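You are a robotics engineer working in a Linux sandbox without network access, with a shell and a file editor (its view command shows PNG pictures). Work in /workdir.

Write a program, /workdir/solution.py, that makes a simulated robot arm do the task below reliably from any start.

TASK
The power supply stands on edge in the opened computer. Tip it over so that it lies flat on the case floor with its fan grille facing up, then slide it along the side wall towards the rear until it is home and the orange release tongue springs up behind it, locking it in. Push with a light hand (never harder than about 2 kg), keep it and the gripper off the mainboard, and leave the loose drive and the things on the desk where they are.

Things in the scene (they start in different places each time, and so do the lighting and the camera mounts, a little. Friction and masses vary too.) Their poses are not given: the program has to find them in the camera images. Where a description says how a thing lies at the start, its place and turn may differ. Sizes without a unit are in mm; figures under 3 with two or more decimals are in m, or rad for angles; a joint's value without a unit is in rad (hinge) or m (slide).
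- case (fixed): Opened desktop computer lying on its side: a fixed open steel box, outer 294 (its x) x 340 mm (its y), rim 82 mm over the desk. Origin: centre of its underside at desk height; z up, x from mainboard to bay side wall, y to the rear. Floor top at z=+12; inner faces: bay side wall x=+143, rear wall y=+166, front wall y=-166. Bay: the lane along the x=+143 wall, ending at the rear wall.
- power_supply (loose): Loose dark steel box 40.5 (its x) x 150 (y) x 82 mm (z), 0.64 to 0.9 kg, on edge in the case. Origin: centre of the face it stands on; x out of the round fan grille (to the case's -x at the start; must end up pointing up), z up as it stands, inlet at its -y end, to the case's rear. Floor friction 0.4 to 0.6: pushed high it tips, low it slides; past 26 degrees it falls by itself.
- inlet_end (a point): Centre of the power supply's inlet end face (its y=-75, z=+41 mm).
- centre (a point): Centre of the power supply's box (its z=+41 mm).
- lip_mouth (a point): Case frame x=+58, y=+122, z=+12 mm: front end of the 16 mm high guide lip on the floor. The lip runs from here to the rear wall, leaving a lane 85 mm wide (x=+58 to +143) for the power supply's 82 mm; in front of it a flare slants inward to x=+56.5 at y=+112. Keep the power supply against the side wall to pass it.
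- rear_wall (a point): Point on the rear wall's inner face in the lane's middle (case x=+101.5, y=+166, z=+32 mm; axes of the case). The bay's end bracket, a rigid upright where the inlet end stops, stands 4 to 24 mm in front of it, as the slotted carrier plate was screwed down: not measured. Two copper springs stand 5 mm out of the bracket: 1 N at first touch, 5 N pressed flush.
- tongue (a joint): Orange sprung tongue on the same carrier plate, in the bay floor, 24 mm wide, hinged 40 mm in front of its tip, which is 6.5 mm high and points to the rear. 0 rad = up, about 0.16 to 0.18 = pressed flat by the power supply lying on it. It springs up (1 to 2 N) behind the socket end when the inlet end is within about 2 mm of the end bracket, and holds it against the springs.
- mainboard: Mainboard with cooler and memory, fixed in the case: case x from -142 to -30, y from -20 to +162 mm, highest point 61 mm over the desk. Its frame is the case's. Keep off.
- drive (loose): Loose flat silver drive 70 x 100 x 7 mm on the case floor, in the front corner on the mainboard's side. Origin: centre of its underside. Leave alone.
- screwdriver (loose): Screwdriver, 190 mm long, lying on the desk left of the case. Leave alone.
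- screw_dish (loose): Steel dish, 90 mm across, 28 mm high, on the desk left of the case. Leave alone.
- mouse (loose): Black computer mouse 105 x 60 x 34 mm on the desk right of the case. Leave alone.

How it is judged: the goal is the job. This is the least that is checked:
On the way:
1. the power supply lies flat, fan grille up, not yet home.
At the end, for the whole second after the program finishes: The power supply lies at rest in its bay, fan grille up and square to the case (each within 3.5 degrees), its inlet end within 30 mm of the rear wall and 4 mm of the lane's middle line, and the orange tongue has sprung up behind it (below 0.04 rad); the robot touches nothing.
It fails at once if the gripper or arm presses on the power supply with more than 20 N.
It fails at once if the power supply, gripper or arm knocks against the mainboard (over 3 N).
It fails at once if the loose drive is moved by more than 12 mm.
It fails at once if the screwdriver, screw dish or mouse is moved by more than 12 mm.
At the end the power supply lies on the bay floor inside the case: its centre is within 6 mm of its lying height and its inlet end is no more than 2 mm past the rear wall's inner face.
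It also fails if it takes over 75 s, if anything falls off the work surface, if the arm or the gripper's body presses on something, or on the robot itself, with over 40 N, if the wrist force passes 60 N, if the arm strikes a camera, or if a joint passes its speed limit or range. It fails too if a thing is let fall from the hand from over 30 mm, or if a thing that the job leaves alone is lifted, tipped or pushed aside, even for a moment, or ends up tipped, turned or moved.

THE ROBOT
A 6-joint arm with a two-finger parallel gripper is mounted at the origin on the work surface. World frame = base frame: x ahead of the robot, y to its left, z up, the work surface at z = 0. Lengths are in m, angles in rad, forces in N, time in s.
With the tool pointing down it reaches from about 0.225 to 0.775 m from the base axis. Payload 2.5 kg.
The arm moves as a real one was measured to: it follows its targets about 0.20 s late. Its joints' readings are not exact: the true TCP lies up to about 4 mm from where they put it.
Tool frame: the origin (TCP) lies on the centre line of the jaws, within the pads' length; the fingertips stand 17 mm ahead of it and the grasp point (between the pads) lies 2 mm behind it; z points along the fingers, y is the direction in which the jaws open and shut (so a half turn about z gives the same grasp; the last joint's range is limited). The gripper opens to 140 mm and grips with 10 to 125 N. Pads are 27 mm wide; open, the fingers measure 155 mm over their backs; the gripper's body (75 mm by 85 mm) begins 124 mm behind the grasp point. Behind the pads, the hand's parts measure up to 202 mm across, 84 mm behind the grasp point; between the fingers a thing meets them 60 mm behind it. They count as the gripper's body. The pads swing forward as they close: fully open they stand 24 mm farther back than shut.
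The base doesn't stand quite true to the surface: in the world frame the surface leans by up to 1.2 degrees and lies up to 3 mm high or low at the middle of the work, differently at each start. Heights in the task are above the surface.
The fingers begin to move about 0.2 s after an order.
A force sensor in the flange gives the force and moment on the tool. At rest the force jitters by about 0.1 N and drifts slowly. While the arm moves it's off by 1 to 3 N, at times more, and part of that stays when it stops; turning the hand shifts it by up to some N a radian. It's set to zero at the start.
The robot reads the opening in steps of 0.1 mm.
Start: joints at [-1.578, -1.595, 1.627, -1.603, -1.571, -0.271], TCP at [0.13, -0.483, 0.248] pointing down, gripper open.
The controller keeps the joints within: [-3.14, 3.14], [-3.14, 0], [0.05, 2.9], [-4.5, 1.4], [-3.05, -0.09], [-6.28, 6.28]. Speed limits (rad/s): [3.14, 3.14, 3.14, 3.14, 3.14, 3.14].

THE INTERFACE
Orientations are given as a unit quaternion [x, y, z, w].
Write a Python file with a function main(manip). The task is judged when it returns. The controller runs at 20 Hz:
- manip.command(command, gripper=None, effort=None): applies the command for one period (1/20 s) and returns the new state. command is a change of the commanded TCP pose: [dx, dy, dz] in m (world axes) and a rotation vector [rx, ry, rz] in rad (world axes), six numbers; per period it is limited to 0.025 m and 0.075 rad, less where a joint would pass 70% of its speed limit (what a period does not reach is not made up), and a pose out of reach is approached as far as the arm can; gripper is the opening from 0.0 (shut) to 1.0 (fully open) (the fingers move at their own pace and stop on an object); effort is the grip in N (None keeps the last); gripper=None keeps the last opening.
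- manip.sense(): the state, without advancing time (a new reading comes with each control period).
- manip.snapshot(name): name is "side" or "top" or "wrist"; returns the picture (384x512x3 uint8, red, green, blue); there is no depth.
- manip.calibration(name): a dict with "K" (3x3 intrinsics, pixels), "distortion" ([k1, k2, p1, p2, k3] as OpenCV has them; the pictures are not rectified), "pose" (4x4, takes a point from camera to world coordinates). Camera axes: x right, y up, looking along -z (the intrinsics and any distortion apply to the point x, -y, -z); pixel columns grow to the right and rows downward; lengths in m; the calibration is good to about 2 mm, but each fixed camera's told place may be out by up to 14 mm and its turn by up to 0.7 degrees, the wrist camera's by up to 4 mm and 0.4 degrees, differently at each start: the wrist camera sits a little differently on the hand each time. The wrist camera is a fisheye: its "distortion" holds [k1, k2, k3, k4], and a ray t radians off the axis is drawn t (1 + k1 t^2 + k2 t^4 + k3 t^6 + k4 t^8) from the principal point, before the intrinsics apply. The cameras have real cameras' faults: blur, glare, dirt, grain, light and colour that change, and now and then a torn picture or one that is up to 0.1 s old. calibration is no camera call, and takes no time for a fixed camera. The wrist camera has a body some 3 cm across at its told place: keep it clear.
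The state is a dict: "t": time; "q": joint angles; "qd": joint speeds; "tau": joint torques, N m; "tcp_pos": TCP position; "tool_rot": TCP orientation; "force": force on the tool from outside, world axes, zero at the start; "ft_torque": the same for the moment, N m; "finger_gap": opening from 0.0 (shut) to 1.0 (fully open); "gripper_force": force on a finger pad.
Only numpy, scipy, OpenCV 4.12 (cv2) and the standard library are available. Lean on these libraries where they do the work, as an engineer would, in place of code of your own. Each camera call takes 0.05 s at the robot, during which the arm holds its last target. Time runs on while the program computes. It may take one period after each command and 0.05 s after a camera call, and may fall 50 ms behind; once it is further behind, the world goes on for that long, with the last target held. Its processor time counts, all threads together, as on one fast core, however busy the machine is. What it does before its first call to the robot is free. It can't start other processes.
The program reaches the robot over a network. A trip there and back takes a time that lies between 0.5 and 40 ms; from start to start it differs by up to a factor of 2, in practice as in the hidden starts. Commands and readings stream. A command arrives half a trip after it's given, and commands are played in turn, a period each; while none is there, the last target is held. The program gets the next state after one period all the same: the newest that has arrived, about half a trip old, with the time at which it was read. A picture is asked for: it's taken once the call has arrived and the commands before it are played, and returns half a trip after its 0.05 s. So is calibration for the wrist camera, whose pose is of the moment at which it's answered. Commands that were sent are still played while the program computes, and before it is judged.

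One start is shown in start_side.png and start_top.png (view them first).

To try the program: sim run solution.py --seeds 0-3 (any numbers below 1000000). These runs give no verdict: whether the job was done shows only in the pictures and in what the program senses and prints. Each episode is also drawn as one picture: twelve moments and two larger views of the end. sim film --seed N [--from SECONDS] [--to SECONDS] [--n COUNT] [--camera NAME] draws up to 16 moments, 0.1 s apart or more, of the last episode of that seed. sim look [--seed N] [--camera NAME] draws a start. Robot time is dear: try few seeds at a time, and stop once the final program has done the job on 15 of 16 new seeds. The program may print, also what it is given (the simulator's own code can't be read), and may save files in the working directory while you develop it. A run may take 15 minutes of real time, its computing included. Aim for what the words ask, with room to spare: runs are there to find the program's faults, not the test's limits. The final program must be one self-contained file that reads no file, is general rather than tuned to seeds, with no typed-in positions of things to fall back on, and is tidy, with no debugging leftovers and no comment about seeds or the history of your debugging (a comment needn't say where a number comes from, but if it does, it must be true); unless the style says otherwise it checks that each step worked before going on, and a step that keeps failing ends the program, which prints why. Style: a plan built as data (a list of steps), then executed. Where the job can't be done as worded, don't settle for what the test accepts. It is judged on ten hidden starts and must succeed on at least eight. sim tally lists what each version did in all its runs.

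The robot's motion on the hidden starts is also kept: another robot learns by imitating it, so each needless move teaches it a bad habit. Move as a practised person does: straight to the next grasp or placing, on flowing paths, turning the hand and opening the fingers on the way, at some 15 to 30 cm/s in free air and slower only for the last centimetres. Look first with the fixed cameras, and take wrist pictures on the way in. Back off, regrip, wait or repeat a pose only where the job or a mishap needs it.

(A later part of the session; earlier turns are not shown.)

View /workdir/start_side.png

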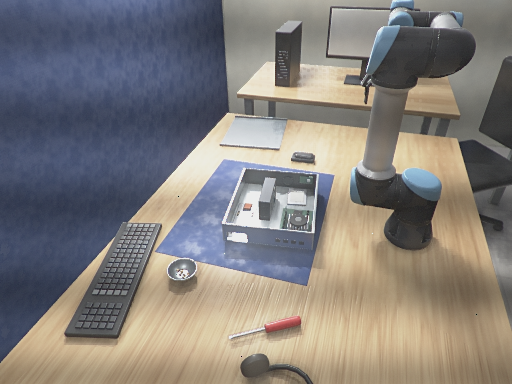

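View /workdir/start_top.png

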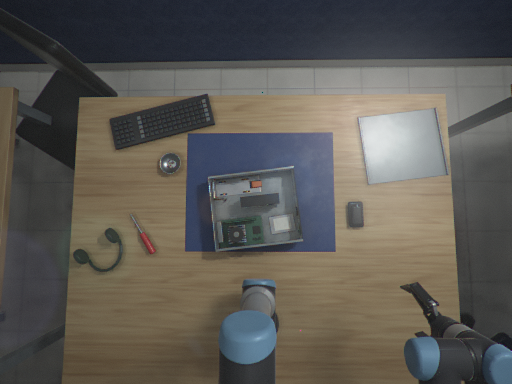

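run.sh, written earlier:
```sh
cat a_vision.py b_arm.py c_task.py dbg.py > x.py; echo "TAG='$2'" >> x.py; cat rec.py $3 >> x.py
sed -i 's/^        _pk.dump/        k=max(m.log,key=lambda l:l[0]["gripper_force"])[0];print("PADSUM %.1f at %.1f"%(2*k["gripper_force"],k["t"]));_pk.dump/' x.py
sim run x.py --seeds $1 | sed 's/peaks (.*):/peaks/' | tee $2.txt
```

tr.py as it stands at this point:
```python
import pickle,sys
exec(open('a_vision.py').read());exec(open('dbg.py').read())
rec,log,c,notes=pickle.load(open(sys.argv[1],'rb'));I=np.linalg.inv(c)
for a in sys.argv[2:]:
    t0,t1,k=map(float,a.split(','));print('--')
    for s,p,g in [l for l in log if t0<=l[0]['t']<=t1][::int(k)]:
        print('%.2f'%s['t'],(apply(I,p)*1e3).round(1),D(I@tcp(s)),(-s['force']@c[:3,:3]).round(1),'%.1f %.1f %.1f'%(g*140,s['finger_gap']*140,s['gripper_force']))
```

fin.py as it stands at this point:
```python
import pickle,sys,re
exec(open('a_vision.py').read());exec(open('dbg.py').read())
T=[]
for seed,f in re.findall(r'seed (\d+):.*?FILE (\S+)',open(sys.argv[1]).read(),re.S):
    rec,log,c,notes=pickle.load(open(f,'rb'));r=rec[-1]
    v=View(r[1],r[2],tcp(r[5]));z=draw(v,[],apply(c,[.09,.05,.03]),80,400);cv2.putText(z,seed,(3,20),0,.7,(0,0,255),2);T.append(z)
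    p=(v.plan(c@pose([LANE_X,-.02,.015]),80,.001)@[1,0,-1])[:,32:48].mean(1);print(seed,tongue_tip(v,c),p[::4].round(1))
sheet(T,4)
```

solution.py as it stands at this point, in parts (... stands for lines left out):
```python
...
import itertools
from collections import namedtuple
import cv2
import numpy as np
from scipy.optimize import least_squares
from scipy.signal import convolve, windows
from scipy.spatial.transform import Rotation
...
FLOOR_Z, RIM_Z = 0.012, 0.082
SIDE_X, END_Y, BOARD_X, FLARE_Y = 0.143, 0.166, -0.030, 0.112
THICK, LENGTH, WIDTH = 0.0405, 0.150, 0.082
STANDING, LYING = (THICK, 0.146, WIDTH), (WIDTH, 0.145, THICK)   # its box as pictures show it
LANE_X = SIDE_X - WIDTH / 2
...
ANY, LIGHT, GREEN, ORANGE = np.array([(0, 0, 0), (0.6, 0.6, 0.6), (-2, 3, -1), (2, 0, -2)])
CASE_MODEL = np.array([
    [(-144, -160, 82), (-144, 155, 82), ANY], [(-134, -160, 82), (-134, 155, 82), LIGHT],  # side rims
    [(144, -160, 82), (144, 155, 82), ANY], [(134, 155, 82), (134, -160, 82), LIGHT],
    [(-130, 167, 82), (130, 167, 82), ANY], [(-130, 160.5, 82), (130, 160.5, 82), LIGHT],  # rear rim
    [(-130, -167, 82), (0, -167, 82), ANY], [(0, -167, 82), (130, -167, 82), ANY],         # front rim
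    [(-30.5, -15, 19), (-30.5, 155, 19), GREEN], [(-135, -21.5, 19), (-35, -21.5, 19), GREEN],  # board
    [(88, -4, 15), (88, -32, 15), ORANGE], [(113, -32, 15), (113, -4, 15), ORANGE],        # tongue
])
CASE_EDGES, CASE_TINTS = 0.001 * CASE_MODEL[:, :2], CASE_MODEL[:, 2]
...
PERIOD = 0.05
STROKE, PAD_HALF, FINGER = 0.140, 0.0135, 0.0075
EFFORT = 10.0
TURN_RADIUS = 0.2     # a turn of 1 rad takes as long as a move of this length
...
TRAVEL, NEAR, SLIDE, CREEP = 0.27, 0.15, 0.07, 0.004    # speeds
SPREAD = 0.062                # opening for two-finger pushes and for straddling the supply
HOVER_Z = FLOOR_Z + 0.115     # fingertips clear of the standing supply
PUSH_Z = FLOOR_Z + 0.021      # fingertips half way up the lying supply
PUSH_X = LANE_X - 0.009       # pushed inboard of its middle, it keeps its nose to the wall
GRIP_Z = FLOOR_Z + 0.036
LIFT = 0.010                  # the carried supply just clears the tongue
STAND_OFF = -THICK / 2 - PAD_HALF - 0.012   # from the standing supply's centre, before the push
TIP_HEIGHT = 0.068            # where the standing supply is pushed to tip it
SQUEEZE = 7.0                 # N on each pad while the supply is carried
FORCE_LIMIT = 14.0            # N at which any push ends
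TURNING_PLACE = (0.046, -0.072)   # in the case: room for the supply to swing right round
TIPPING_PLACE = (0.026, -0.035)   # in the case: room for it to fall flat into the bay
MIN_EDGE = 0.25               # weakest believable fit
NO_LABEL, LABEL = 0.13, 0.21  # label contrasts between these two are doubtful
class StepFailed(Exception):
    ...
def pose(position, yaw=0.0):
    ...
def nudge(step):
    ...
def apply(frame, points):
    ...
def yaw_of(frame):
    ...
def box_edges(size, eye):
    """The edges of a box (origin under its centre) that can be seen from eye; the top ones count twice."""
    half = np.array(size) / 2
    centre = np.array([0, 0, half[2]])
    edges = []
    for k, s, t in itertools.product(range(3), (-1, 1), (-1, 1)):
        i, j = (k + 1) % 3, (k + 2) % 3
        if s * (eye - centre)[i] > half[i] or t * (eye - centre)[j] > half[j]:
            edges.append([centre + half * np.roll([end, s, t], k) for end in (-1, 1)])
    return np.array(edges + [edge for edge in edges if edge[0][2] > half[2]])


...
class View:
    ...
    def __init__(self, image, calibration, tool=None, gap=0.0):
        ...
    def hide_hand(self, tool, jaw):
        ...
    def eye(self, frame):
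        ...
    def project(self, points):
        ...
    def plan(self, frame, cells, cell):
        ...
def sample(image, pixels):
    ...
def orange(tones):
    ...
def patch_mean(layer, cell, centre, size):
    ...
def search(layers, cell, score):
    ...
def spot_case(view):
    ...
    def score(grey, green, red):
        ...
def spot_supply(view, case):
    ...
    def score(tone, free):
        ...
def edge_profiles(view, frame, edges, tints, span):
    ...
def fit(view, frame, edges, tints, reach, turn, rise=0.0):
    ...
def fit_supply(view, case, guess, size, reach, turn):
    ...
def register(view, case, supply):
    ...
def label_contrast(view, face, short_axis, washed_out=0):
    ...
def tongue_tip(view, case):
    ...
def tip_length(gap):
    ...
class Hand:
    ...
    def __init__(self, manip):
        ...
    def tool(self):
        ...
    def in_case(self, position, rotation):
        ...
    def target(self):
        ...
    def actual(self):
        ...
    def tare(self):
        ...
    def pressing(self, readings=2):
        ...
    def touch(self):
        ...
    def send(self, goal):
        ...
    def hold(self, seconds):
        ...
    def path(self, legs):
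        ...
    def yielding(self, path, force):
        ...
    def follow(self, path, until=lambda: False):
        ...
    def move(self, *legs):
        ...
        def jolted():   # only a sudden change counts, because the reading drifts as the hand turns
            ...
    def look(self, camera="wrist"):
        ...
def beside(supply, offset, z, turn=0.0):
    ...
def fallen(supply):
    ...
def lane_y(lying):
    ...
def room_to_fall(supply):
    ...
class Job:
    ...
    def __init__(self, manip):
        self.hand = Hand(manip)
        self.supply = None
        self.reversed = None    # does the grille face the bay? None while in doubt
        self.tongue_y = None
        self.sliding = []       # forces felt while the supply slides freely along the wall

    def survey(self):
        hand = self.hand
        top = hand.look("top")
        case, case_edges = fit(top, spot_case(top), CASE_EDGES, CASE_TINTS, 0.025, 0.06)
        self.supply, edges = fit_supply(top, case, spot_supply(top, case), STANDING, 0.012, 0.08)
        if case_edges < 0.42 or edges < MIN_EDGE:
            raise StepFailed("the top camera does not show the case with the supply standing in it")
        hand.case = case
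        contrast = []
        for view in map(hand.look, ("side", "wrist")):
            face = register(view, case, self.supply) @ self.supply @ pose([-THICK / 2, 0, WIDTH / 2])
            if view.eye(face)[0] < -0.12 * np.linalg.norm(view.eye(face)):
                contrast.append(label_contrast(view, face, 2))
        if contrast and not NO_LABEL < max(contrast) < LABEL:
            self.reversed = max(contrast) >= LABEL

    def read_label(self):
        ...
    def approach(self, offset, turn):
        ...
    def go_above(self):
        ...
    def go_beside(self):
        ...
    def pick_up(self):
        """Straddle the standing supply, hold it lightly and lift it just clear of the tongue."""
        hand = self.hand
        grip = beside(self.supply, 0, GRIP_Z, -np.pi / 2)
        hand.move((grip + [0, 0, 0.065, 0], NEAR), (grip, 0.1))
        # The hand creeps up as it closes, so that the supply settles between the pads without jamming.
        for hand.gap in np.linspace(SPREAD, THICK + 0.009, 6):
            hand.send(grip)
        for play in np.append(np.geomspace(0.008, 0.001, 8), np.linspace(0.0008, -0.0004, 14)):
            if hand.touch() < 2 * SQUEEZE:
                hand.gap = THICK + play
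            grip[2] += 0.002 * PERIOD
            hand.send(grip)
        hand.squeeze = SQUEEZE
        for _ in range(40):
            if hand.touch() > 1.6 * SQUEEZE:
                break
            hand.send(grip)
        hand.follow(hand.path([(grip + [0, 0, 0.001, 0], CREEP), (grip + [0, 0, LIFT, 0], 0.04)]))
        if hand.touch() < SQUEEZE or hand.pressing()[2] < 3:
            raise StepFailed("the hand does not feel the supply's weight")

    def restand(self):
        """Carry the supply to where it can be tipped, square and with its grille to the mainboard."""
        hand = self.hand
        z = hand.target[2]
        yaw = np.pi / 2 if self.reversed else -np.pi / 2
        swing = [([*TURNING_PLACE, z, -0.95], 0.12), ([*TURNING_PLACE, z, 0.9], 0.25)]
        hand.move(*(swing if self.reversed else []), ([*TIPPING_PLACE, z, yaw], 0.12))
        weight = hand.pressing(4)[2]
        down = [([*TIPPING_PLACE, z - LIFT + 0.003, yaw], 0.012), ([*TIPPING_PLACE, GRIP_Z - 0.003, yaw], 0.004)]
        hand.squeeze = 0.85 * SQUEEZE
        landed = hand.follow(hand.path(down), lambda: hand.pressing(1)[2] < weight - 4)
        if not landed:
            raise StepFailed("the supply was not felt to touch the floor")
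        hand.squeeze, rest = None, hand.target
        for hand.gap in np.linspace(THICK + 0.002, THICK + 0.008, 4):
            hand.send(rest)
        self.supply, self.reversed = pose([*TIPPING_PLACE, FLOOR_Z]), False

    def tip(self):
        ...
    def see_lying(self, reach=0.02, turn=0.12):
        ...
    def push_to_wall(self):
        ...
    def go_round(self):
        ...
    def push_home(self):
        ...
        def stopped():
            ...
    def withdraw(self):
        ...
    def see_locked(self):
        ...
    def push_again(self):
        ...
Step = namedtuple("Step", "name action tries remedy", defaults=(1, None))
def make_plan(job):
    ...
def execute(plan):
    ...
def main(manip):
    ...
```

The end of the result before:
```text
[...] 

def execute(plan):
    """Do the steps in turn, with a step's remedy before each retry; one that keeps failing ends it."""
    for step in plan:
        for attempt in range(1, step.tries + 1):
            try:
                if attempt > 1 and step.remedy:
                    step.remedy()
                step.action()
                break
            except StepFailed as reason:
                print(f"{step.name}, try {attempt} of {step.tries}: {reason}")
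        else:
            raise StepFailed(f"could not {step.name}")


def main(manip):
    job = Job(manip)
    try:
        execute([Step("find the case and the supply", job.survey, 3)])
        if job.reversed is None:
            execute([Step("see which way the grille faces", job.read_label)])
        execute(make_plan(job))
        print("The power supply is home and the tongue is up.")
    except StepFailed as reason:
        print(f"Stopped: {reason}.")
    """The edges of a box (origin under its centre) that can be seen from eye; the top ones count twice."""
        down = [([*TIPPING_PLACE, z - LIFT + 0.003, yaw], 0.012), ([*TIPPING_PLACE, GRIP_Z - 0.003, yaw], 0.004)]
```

```bash
cd /workdir; python3 - <<'E'
s=open('a_vision.py').read()
s=s.replace("The edges of a box (origin under its centre) that can be seen from eye; the top ones count twice.","A box's edges (origin under its centre) as seen from eye; the top ones count twice.")
open('a_vision.py','w').write(s)
s=open('c_task.py').read()
s=s.replace("        weight = hand.pressing(4)[2]\n","").replace("< weight - 4)","< hand.pressing(10)[2] - 3.5)").replace("0.012), ([*TIPPING_PLACE, GRIP_Z","0.012),\n                ([*TIPPING_PLACE, GRIP_Z")
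c="        # The hand creeps up as it closes, so that the supply settles between the pads without jamming.\n"
s=s.replace(c,"").replace("        for play in",c+"        for play in")
s=s.replace('''    def survey(self):
''','''    def survey(self):
        """Before moving: find case and supply from above, and see which face is to the mainboard."""
''')
open('c_task.py','w').write(s)
E
cat a_vision.py b_arm.py c_task.py | grep -v '"DBG' > solution.py; grep -n "DBG\|seed\| D(" solution.py
cat > ends.py <<'E'
import cv2,re,sys,numpy as np
T=[]
for s,f in re.findall(r'seed (\d+) drawn, picture: (\S+)',open(sys.argv[1]).read()):
    z=cv2.resize(cv2.imread(f)[780:1000,180:420],None,fx=2,fy=2,interpolation=cv2.INTER_CUBIC);cv2.putText(z,s,(3,22),0,.8,(0,0,255),2);T.append(z)
cv2.imwrite('z.png',np.vstack([np.hstack(T[i:i+4]) for i in range(0,len(T),4)]))
E
sim run solution.py --seeds 1000-1007 | sed 's/peaks (.*):/peaks/' | tee g.txt; python3 ends.py g.txt
```

View /workdir/z.png

```text
seed 1000: ran (16.06 s, 0.08 s of it while the program computed)
  peaks {'wrist_N': 12.07, 'joint_speed': 0.24}
  printed:
    The power supply is home and the tongue is up.
seed 1001: ran (1.83 s, 0.27 s of it while the program computed)
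  peaks {'wrist_N': 0.03, 'joint_speed': 0.0}
  printed:
    find the case and the supply, try 1 of 3: the top camera does not show the case with the supply standing in it
    find the case and the supply, try 2 of 3: the top camera does not show the case with the supply standing in it
    find the case and the supply, try 3 of 3: the top camera does not show the case with the supply standing in it
    Stopped: could not find the case and the supply.
seed 1002: ran (30.44 s, 0.11 s of it while the program computed)
  peaks {'wrist_N': 11.54, 'joint_speed': 0.42}
  printed:
    The power supply is home and the tongue is up.
seed 1003: ran (16.58 s, 0.23 s of it while the program computed)
  peaks {'wrist_N': 12.77, 'joint_speed': 0.23}
  printed:
    The power supply is home and the tongue is up.
seed 1004: ran (30.62 s, 0.3 s of it while the program computed)
  peaks {'wrist_N': 12.41, 'joint_speed': 0.42}
  printed:
    The power supply is home and the tongue is up.
seed 1005: ran (20.35 s, 0.18 s of it while the program computed)
  peaks {'wrist_N': 11.46, 'joint_speed': 0.25}
  printed:
    see that it is locked, try 1 of 2: the tongue has not sprung up
    see that it is locked, try 2 of 2: the tongue has not sprung up
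    Stopped: could not see that it is locked.
seed 1006: ran (15.96 s, 0.22 s of it while the program computed)
  peaks {'wrist_N': 13.16, 'joint_speed': 0.21}
  printed:
    The power supply is home and the tongue is up.
seed 1007: ran (15.74 s, 0.19 s of it while the program computed)
  peaks {'wrist_N': 16.98, 'joint_speed': 0.25}
  printed:
    The power supply is home and the tongue is up.
seed 1000 drawn, picture: /workdir/pics/film_51_1000.png
seed 1002 drawn, picture: /workdir/pics/film_51_1002.png
seed 1003 drawn, picture: /workdir/pics/film_51_1003.png
seed 1004 drawn, picture: /workdir/pics/film_51_1004.png
seed 1005 drawn, picture: /workdir/pics/film_51_1005.png
seed 1006 drawn, picture: /workdir/pics/film_51_1006.png
seed 1007 drawn, picture: /workdir/pics/film_51_1007.png
8 run
Traceback (most recent call last):
  File "/workdir/ends.py", line 5, in <module>
    cv2.imwrite('z.png',np.vstack([np.hstack(T[i:i+4]) for i in range(0,len(T),4)]))
                        ~~~~~~~~~^^^^^^^^^^^^^^^^^^^^^^^^^^^^^^^^^^^^^^^^^^^^^^^^^^
ValueError: all the input array dimensions except for the concatenation axis must match exactly, but along dimension 1, the array at index 0 has size 1920 and the array at index 1 has size 1440
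```

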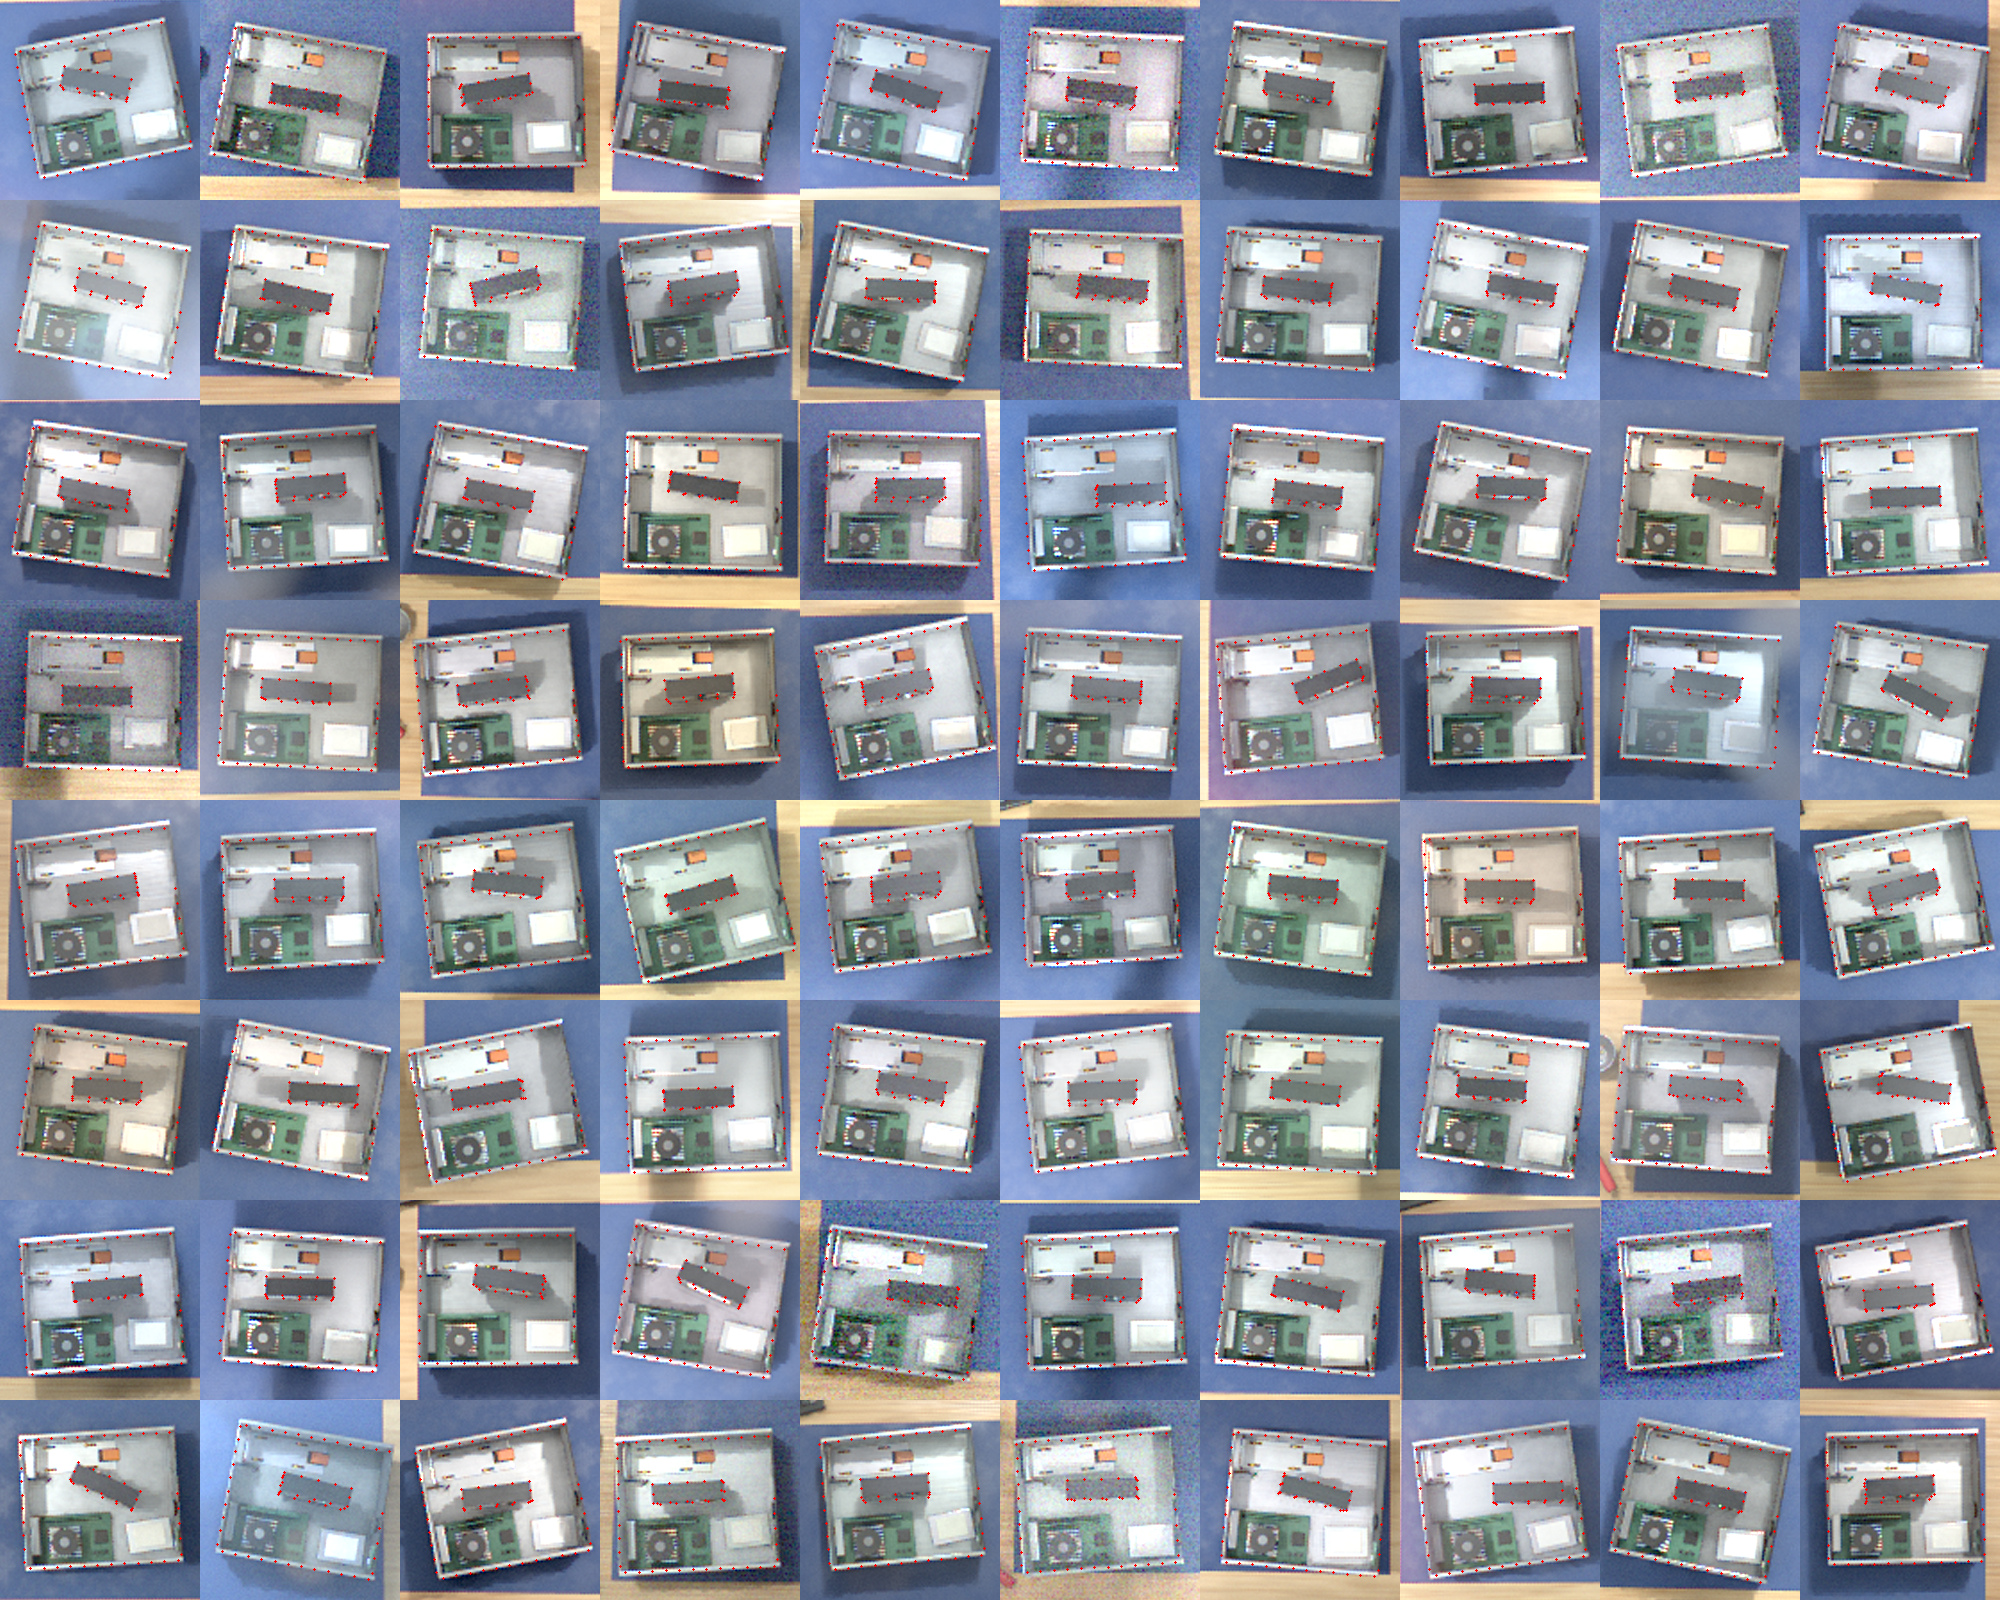

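```bash
cd /workdir; sed -i 's/^cv2.imwrite/T+=[0*T[0]]*(-len(T)%4);cv2.imwrite/' ends.py; bash run.sh 1001,1005,1007 h; grep -A30 "seed 1005" h.txt > h2.txt; python3 fin.py h2.txt; cp z.png z3.png; python3 - <<'E'
import pickle,re
exec(open('a_vision.py').read());exec(open('dbg.py').read())
rec,log,c,notes=pickle.load(open(re.search(r'FILE (\S+)',open('h.txt').read()).group(1),'rb')) if 0 else (None,)*4
E
f=$(sim look --seed 1001 --camera top | cut -d' ' -f2); cp $f looks/1001.png; python3 ends.py g.txt; python3 -c "
import cv2,numpy as np
a=cv2.imread('z.png');b=cv2.imread('z3.png')[:,:800];c=cv2.resize(cv2.imread('looks/1001.png')[110:270,30:478],(1120,400),interpolation=cv2.INTER_CUBIC)
cv2.imwrite('z.png',np.vstack([a,np.hstack([b,c])]))"
```

View /workdir/z.png

```text
seed 1001: ran (18.25 s, 0.32 s of it while the program computed)
  peaks {'wrist_N': 12.75, 'joint_speed': 0.2}
  printed:
    find the case and the supply, try 1 of 3: the top camera does not show the case with the supply standing in it
    DBG label [0.02 0.06]
    DBG [ 506.7 -107.6   -2.8    8.2] [  8.5 -16.5  12.   -3. ] 0.6331016 0.6352394 -0.004999999999999984
    DBG lying [ 69.6 -19.7  12.   -3. ] [ 73.2 -18.8  12.   -2.7] 0.60238457 0.024209956
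    DBG wall 2.7523341381162636
    DBG lying [102.  -18.8  12.    0. ] [105.4 -18.1  12.    0.7] 0.71476716 -0.40392527
    DBG home -0.21917718923300522 2.633328326046467 10.663311670068651
    The power supply is home and the tongue is up.
    PADSUM 11.5 at 15.5
    FILE d/h_45023.pkl
seed 1005: ran (20.72 s, 0.25 s of it while the program computed)
  peaks {'wrist_N': 12.87, 'joint_speed': 0.25}
  printed:
    DBG label [ 0.02 -0.1 ]
    DBG [492.6  75.    2.6   3.4] [14.6  4.4 12.   3.9] 0.6261846 0.6677066 0.008000000000000018
    DBG lying [75.7  8.6 12.   3.9] [75.8  8.5 12.   1.8] 0.5078289 -0.0690979
    DBG wall -3.83167620903746
    DBG lying [102.    8.5  12.    0. ] [103.2   8.6  12.    0. ] 0.6290168 -0.116381995
    DBG home -2.6479414717061367 3.1538953789277 11.165283736190759
    see that it is locked, try 1 of 2: the tongue has not sprung up
    DBG home -2.6633497230840915 3.1538953789277 11.407199969398789
    see that it is locked, try 2 of 2: the tongue has not sprung up
    Stopped: could not see that it is locked.
    PADSUM 12.4 at 8.4
    FILE d/h_83815.pkl
seed 1007: ran (15.79 s, 0.14 s of it while the program computed)
  peaks {'wrist_N': 15.73, 'joint_speed': 0.25}
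  printed:
    DBG label [ 0.04 -0.02]
    DBG [445.8  18.6  -0.9  -6.9] [10.2  8.6 12.   0.5] 0.6361508 0.58115435 0.008000000000000018
    DBG lying [71.5  9.2 12.   0.5] [76.8  8.5 12.   0.6] 0.5759965 -0.024557881
    DBG wall -3.846557866151068
    DBG lying [102.    8.5  12.    0. ] [103.    7.9  12.   -0.1] 0.5467991 -0.06731907
    DBG home -2.9749636413243694 2.786833508912423 10.612122126622126
    The power supply is home and the tongue is up.
    PADSUM 12.9 at 8.2
    FILE d/h_24658.pkl
seed 1001 drawn, picture: /workdir/pics/film_54_1001.png
seed 1005 drawn, picture: /workdir/pics/film_54_1005.png
seed 1007 drawn, picture: /workdir/pics/film_54_1007.png
3 run
1005 None [-0.  -0.  -0.  -0.  -0.  -0.   0.1  0.3  0.1 -0.  -0.  -0.  -0.  -0.   0.1  0.3  0.3 -0.  -0.1 -0.1]
1007 0.007500000000000017 [-0.1 -0.1 -0.1 -0.1 -0.1 -0.1  0.1  0.6  0.7  0.7  0.7  0.7  0.7  0.7  0.8  0.8  0.7  0.4 -0.1 -0.1]
```

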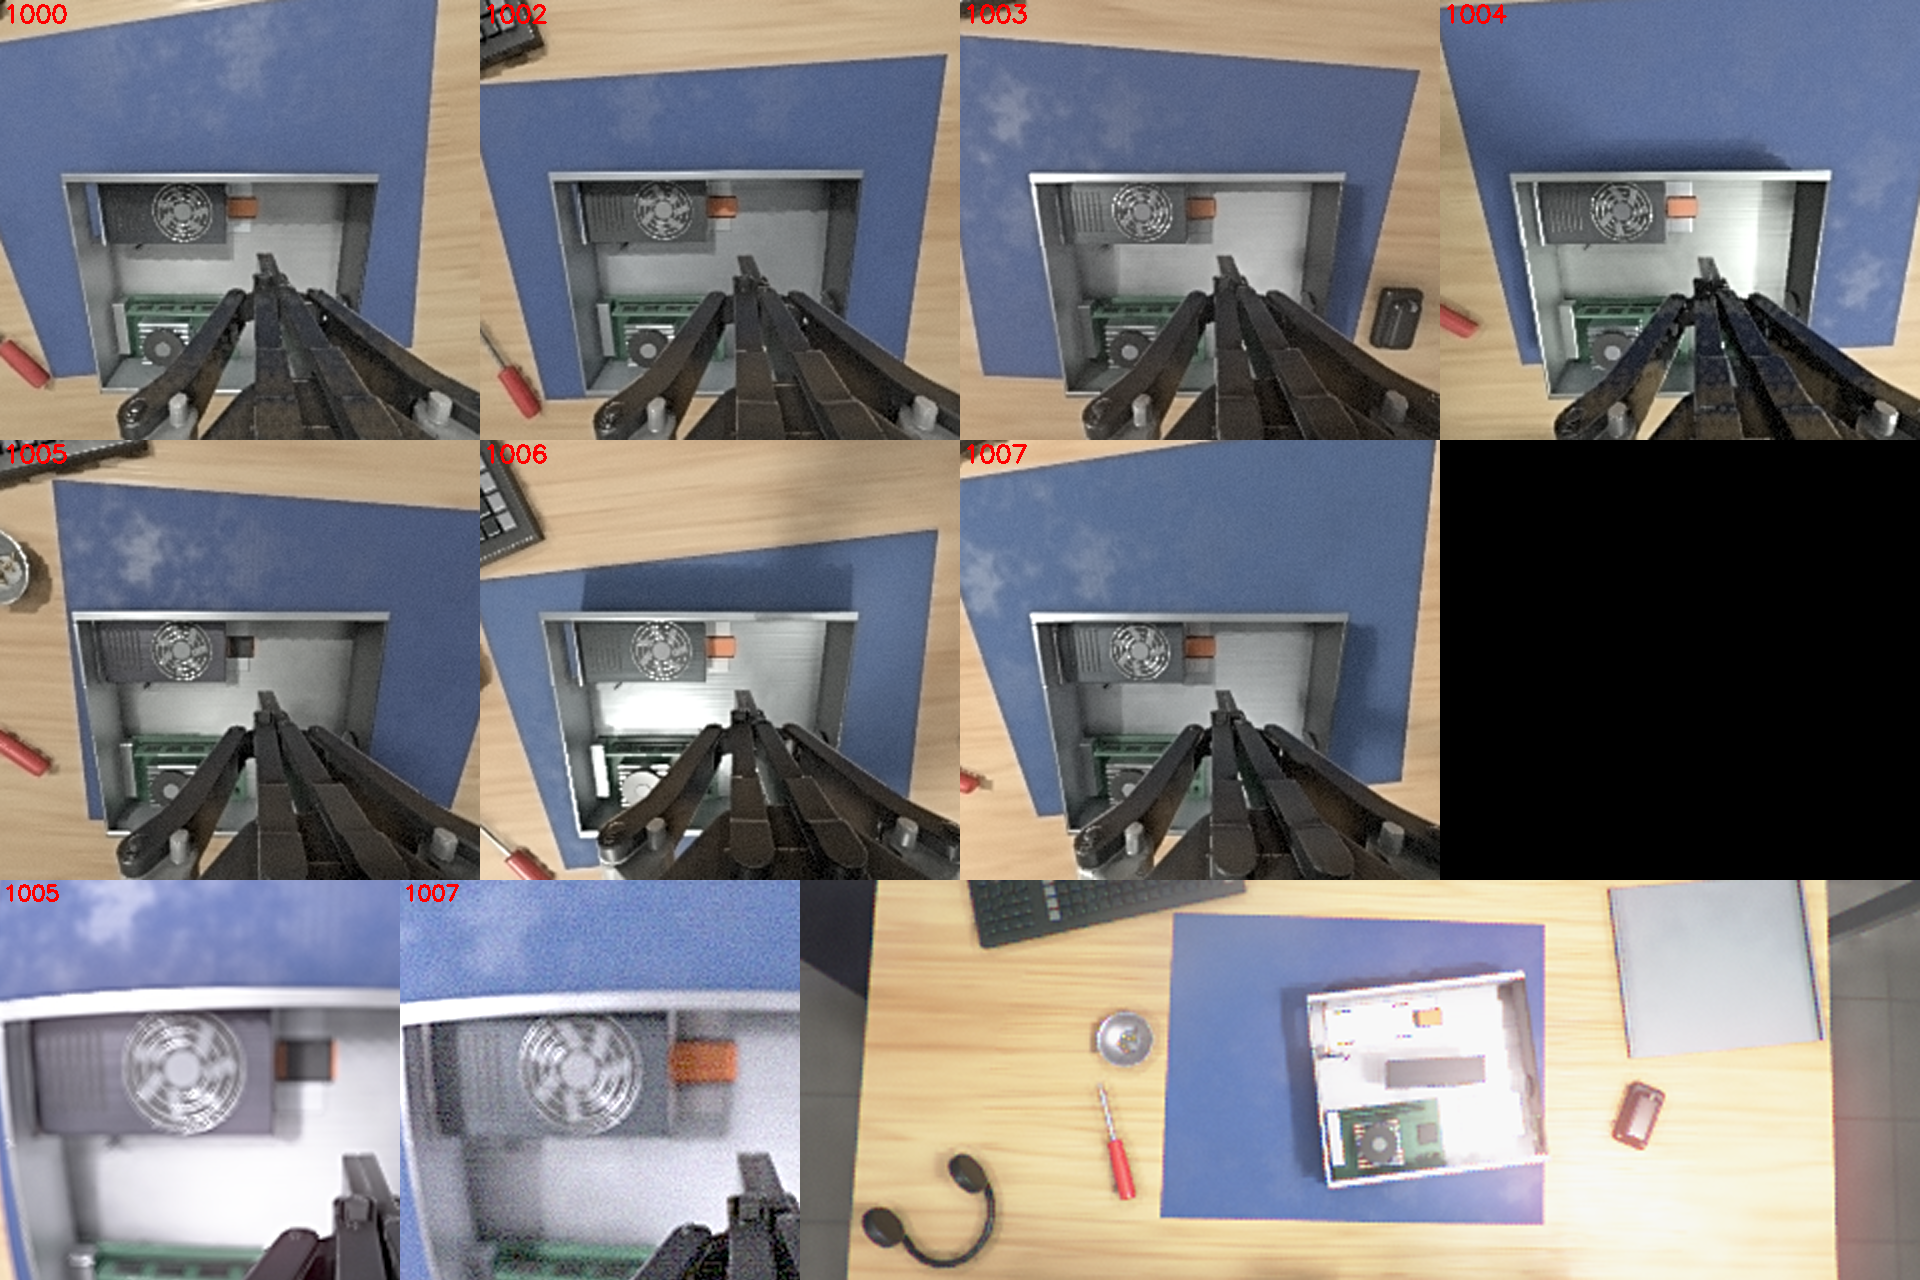

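```bash
cd /workdir; python3 tr.py d/h_83815.pkl 10.4,12,4 12,13.6,1 16.2,18.4,2; python3 tr.py d/h_24658.pkl 7.2,8.5,2 12,13.3,2
```

```text
--
10.43 [ 93.  -87.8  49.9] [ 88.8 -87.9  49.9   0. ] [0.2 2.4 0.3] 0.0 0.0 0.0
10.62 [ 93.  -80.8  50.1] [ 92.4 -87.3  49.9  -0. ] [ 0.1  3.1 -0. ] 0.0 0.0 0.0
10.82 [ 93.1 -66.9  50.4] [ 93.  -80.5  50.1  -0. ] [ 0.   3.3 -0.1] 0.0 0.0 0.0
11.03 [ 93.1 -52.9  50.7] [ 93.  -68.4  50.3  -0. ] [0.4 5.8 0.9] 0.0 -0.0 1.6
11.22 [ 93.1 -38.9  50.9] [ 93.  -54.6  50.5  -0. ] [-0.2  5.9  1.5] 0.0 -0.0 1.5
11.43 [ 93.1 -24.9  51.1] [ 93.1 -40.6  50.8  -0. ] [-0.5  6.2  2.2] 0.0 -0.0 1.5
11.62 [ 93.2 -12.9  51.3] [ 93.1 -26.7  51.   -0. ] [-0.7  6.2  0.9] 0.0 -0.0 1.6
11.82 [93.2 -9.  51.3] [ 93.2 -15.4  51.2  -0. ] [-0.5  5.3  0.9] 0.0 -0.0 1.6
--
12.03 [93.2 -6.6 51.4] [ 93.2 -10.2  51.3  -0. ] [0.1 5.9 1. ] 0.0 -0.0 1.7
12.07 [93.2 -6.  51.4] [93.2 -9.4 51.3 -0. ] [-0.3  6.2  0.8] 0.0 -0.0 1.7
12.12 [93.2 -5.4 51.4] [93.2 -8.7 51.3 -0. ] [0.  5.7 1.1] 0.0 -0.0 1.7
12.18 [93.2 -4.8 51.4] [93.2 -8.  51.3 -0. ] [-0.3  6.2  0.9] 0.0 -0.0 1.7
12.22 [93.3 -4.3 51.4] [93.2 -7.4 51.3 -0. ] [-0.1  5.6  0.9] 0.0 -0.0 1.3
12.28 [93.3 -3.8 51.4] [93.2 -6.7 51.3 -0. ] [-0.   5.6  0.8] 0.0 -0.0 1.4
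12.32 [93.3 -3.4 51.4] [93.2 -6.1 51.3 -0. ] [-0.5  5.4  1.3] 0.0 -0.0 1.4
12.38 [93.3 -3.2 51.4] [93.2 -5.5 51.4 -0. ] [-0.2  5.7  1.4] 0.0 -0.0 1.4
12.43 [93.3 -2.9 51.4] [93.2 -5.  51.4 -0. ] [-0.3  6.9  1.3] 0.0 -0.0 2.1
12.47 [93.3 -2.7 51.4] [93.2 -4.7 51.4 -0. ] [-0.5  6.8  1.6] 0.0 -0.0 2.1
12.53 [93.3 -2.5 51.4] [93.2 -4.4 51.4 -0. ] [-0.4  7.4  1.7] 0.0 -0.0 2.2
12.57 [93.3 -2.3 51.4] [93.2 -4.1 51.4 -0. ] [-0.3  7.2  1.5] 0.0 -0.0 2.3
12.62 [93.3 -2.1 51.4] [93.3 -3.8 51.4 -0. ] [-0.3  7.7  1.4] 0.0 -0.0 2.4
12.68 [93.3 -1.9 51.4] [93.3 -3.6 51.4 -0. ] [-0.2  8.   1.2] 0.0 -0.0 2.5
12.72 [93.3 -1.7 51.4] [93.3 -3.4 51.4 -0. ] [0.1 8.2 1.1] 0.0 -0.0 2.6
12.78 [93.3 -1.5 51.4] [93.3 -3.2 51.4 -0. ] [0.1 8.2 1. ] 0.0 -0.0 2.6
12.82 [93.3 -1.3 51.4] [93.3 -3.  51.4 -0. ] [-0.2  8.5  0.9] 0.0 -0.0 2.7
12.88 [93.4 -1.1 51.4] [93.3 -2.8 51.4 -0. ] [-0.3  8.5  1.1] 0.0 -0.0 2.8
12.93 [93.4 -0.9 51.4] [93.3 -2.6 51.4 -0. ] [-0.   8.5  1. ] 0.0 -0.0 2.8
12.97 [93.4 -0.7 51.4] [93.3 -2.5 51.4 -0. ] [0.2 9.6 1.3] 0.0 -0.0 3.3
13.03 [93.4 -0.5 51.4] [93.3 -2.4 51.4 -0. ] [ 0.2 10.5  1. ] 0.0 -0.0 3.8
13.07 [93.4 -0.3 51.4] [93.3 -2.3 51.4 -0. ] [ 0.3 11.4  1. ] 0.0 -0.0 4.2
13.12 [93.4 -0.1 51.4] [93.3 -2.3 51.4 -0. ] [ 0.5 12.3  1.1] 0.0 -0.0 4.7
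13.18 [93.4  0.1 51.4] [93.3 -2.2 51.4 -0.1] [ 0.5 13.3  1. ] 0.0 -0.0 5.1
13.22 [93.3 -2.2 51.4] [93.3 -2.1 51.4 -0.1] [ 0.5 14.1  0.8] 0.0 -0.0 5.6
13.28 [93.3 -2.3 51.4] [93.3 -2.1 51.4 -0.1] [ 0.8 14.6  0.7] 0.0 -0.0 5.8
13.32 [93.3 -2.5 51.4] [93.3 -2.3 51.4 -0.1] [ 0.3 12.8  0.7] 0.0 -0.0 4.9
13.38 [93.3 -3.1 51.4] [93.3 -2.5 51.4 -0.1] [ 0.1 10.6  1.1] 0.0 -0.0 3.8
13.43 [93.2 -4.2 51.6] [93.3 -2.6 51.4 -0.1] [-0.2  8.7  1.5] 0.0 -0.0 2.8
13.47 [93.  -5.9 52.4] [93.3 -2.8 51.3 -0.1] [-0.4  6.3  1.8] 0.0 -0.0 1.7
13.53 [92.3 -8.  54.1] [93.2 -3.1 51.4 -0.1] [-0.3  3.6  0.7] 0.0 -0.0 0.4
13.57 [ 91.1 -10.6  57.3] [93.1 -3.6 51.6 -0.1] [-0.3  2.3  0.5] 0.0 -0.0 0.0
--
16.24 [ 93.1 -12.7  50.2] [ 92.9 -21.7  50.2  -0. ] [-0.1  3.4 -0. ] 0.0 -0.0 0.0
16.34 [ 93.1 -10.2  50.2] [ 93.  -17.8  50.1  -0. ] [-1.   2.7 -0.1] 0.0 -0.0 0.0
16.44 [93.1 -8.9 50.3] [ 93.1 -14.   50.2   0. ] [-0.7  2.7  0.3] 0.0 -0.0 0.0
16.54 [93.1 -7.7 50.3] [ 93.1 -11.4  50.2   0. ] [-0.5  2.7 -0. ] 0.0 -0.0 0.0
16.64 [93.1 -6.5 50.3] [93.1 -9.5 50.3  0. ] [-0.   3.1  0.2] 0.0 -0.0 0.0
16.74 [93.2 -5.3 50.4] [93.1 -8.1 50.3  0. ] [-0.3  3.2  0.2] 0.0 -0.0 0.0
16.84 [93.2 -4.2 50.4] [93.1 -6.8 50.3  0. ] [-0.   3.2  0.2] 0.0 -0.0 0.0
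16.94 [93.2 -3.4 50.4] [93.2 -5.6 50.4  0. ] [-0.   2.9 -0.2] 0.0 -0.0 0.0
17.04 [93.2 -2.9 50.4] [93.2 -4.5 50.4  0. ] [-0.   3.  -0.2] 0.0 -0.0 0.0
17.14 [93.2 -2.5 50.5] [93.2 -3.7 50.4  0. ] [ 0.1  2.9 -0.3] 0.0 -0.0 0.0
17.24 [93.2 -2.1 50.5] [93.2 -3.1 50.4  0. ] [ 0.   2.9 -0.1] 0.0 -0.0 0.0
17.34 [93.2 -1.7 50.5] [93.2 -2.8 50.5 -0. ] [-0.   5.4  0.6] 0.0 -0.0 1.2
17.44 [93.2 -1.3 50.5] [93.2 -2.7 50.5 -0. ] [-0.1  7.2  0.8] 0.0 -0.0 2.2
17.54 [93.2 -0.9 50.5] [93.2 -2.6 50.5 -0. ] [0.2 9.  0.5] 0.0 -0.0 3.1
17.64 [93.2 -0.5 50.5] [93.2 -2.4 50.5 -0. ] [ 0.8 10.6  0.3] 0.0 -0.0 3.9
17.74 [93.2 -0.1 50.5] [93.2 -2.3 50.5 -0. ] [ 0.7 12.7  0.3] 0.0 -0.0 4.8
17.84 [93.2 -2.2 50.5] [93.2 -2.2 50.6 -0.1] [ 1.  14.5  0.3] 0.0 -0.0 5.7
17.94 [93.2 -2.5 50.5] [93.2 -2.4 50.6 -0.1] [ 0.8 12.8  0.7] 0.0 -0.0 4.9
18.04 [93.1 -4.2 50.8] [93.2 -2.6 50.5 -0.1] [0.3 8.6 0.9] 0.0 -0.0 2.8
18.14 [92.2 -8.  53.3] [93.1 -3.  50.5 -0.1] [-0.   3.1  0.3] 0.0 -0.0 0.2
18.24 [ 89.2 -13.3  61.2] [92.8 -4.7 51.3 -0. ] [-0.2  2.2 -0.2] 0.0 -0.0 0.0
18.34 [ 84.  -18.5  75.2] [91.5 -8.2 54.7 -0. ] [-0.3  2.3  0.4] 0.0 -0.0 0.0
--
7.20 [33.1  8.5 47.4] [21.2  8.6 46.9  0.3] [-0.5  1.5 -0.8] 62.0 62.0 1.5
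7.30 [36.9  8.5 47.5] [26.1  8.6 47.   0.2] [-1.2  1.   0.4] 62.0 62.0 1.3
7.40 [38.8  8.5 47.6] [30.8  8.6 47.1  0.1] [-0.8  1.2  1. ] 62.0 62.0 1.2
7.50 [40.1  8.5 47.7] [34.5  8.6 47.2  0.1] [-1.1  0.8  0.9] 62.0 62.0 1.2
7.60 [41.3  8.5 47.7] [37.1  8.6 47.3  0. ] [-0.2  1.5  1. ] 62.0 62.0 1.3
7.70 [42.5  8.5 47.8] [38.9  8.6 47.4  0. ] [-0.4  1.3  1. ] 62.0 62.0 1.3
7.80 [43.6  8.5 47.8] [40.3  8.6 47.4  0. ] [-0.9  1.3  0.8] 62.0 62.0 1.3
7.90 [44.5  8.5 47.9] [41.5  8.6 47.5  0. ] [-0.7  1.4  1.2] 62.0 62.0 1.3
8.00 [45.   8.5 47.9] [42.7  8.6 47.5  0. ] [-1.1  1.2  1.2] 62.0 62.0 1.4
8.10 [45.4  8.5 47.9] [43.4  8.5 47.5  0. ] [1.5 1.7 0.8] 62.0 62.0 2.6
8.20 [45.8  8.5 47.9] [43.6  8.5 47.3  0. ] [ 6.7  2.1 -2.3] 62.0 62.0 5.1
8.43 [43.5  8.5 47.3] [43.5  8.5 47.2  0. ] [ 4.3  2.2 -3.6] 0.0 62.0 3.9
--
12.03 [93.3 -4.9 51.3] [93.2 -8.2 51.2 -0. ] [-3.6  3.9  1.3] 0.0 -0.0 1.2
12.13 [93.3 -3.9 51.3] [93.2 -7.  51.2 -0. ] [-3.6  5.3  1.5] 0.0 -0.0 1.9
12.23 [93.3 -3.2 51.3] [93.2 -5.9 51.2 -0. ] [-4.1  6.1  1.7] 0.0 -0.0 2.1
12.33 [93.4 -2.8 51.3] [93.2 -5.  51.2 -0. ] [-3.6  7.   1.6] 0.0 -0.0 2.5
12.43 [93.4 -2.4 51.3] [93.3 -4.3 51.2 -0. ] [-3.7  7.2  1.7] 0.0 -0.0 2.7
12.53 [93.4 -2.  51.3] [93.3 -3.8 51.2 -0. ] [-4.   7.5  1.8] 0.0 -0.0 2.9
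12.63 [93.4 -1.6 51.3] [93.2 -3.4 51.1 -0. ] [-3.8  7.4  3.6] 0.0 -0.0 2.9
12.73 [93.4 -1.2 51.2] [93.2 -3.  51.1 -0. ] [-3.5  8.8  3.2] 0.0 -0.0 3.3
12.83 [93.5 -0.8 51.1] [93.2 -2.7 51.  -0. ] [-4.1  9.7  3.3] 0.0 -0.0 3.9
12.93 [93.5 -0.4 51.1] [93.3 -2.6 51.  -0. ] [-4.  11.5  2.9] 0.0 -0.0 4.8
13.03 [93.3 -2.6 51. ] [93.4 -2.4 51.  -0. ] [-3.8 13.5  2.6] 0.0 -0.0 5.8
13.13 [93.3 -3.4 51. ] [93.3 -2.7 50.9 -0.1] [-4.3 10.   3. ] 0.0 -0.0 4.1
13.23 [93.  -6.2 52. ] [93.3 -3.  50.9 -0.1] [-4.3  6.   2.4] 0.0 -0.0 2.1
```

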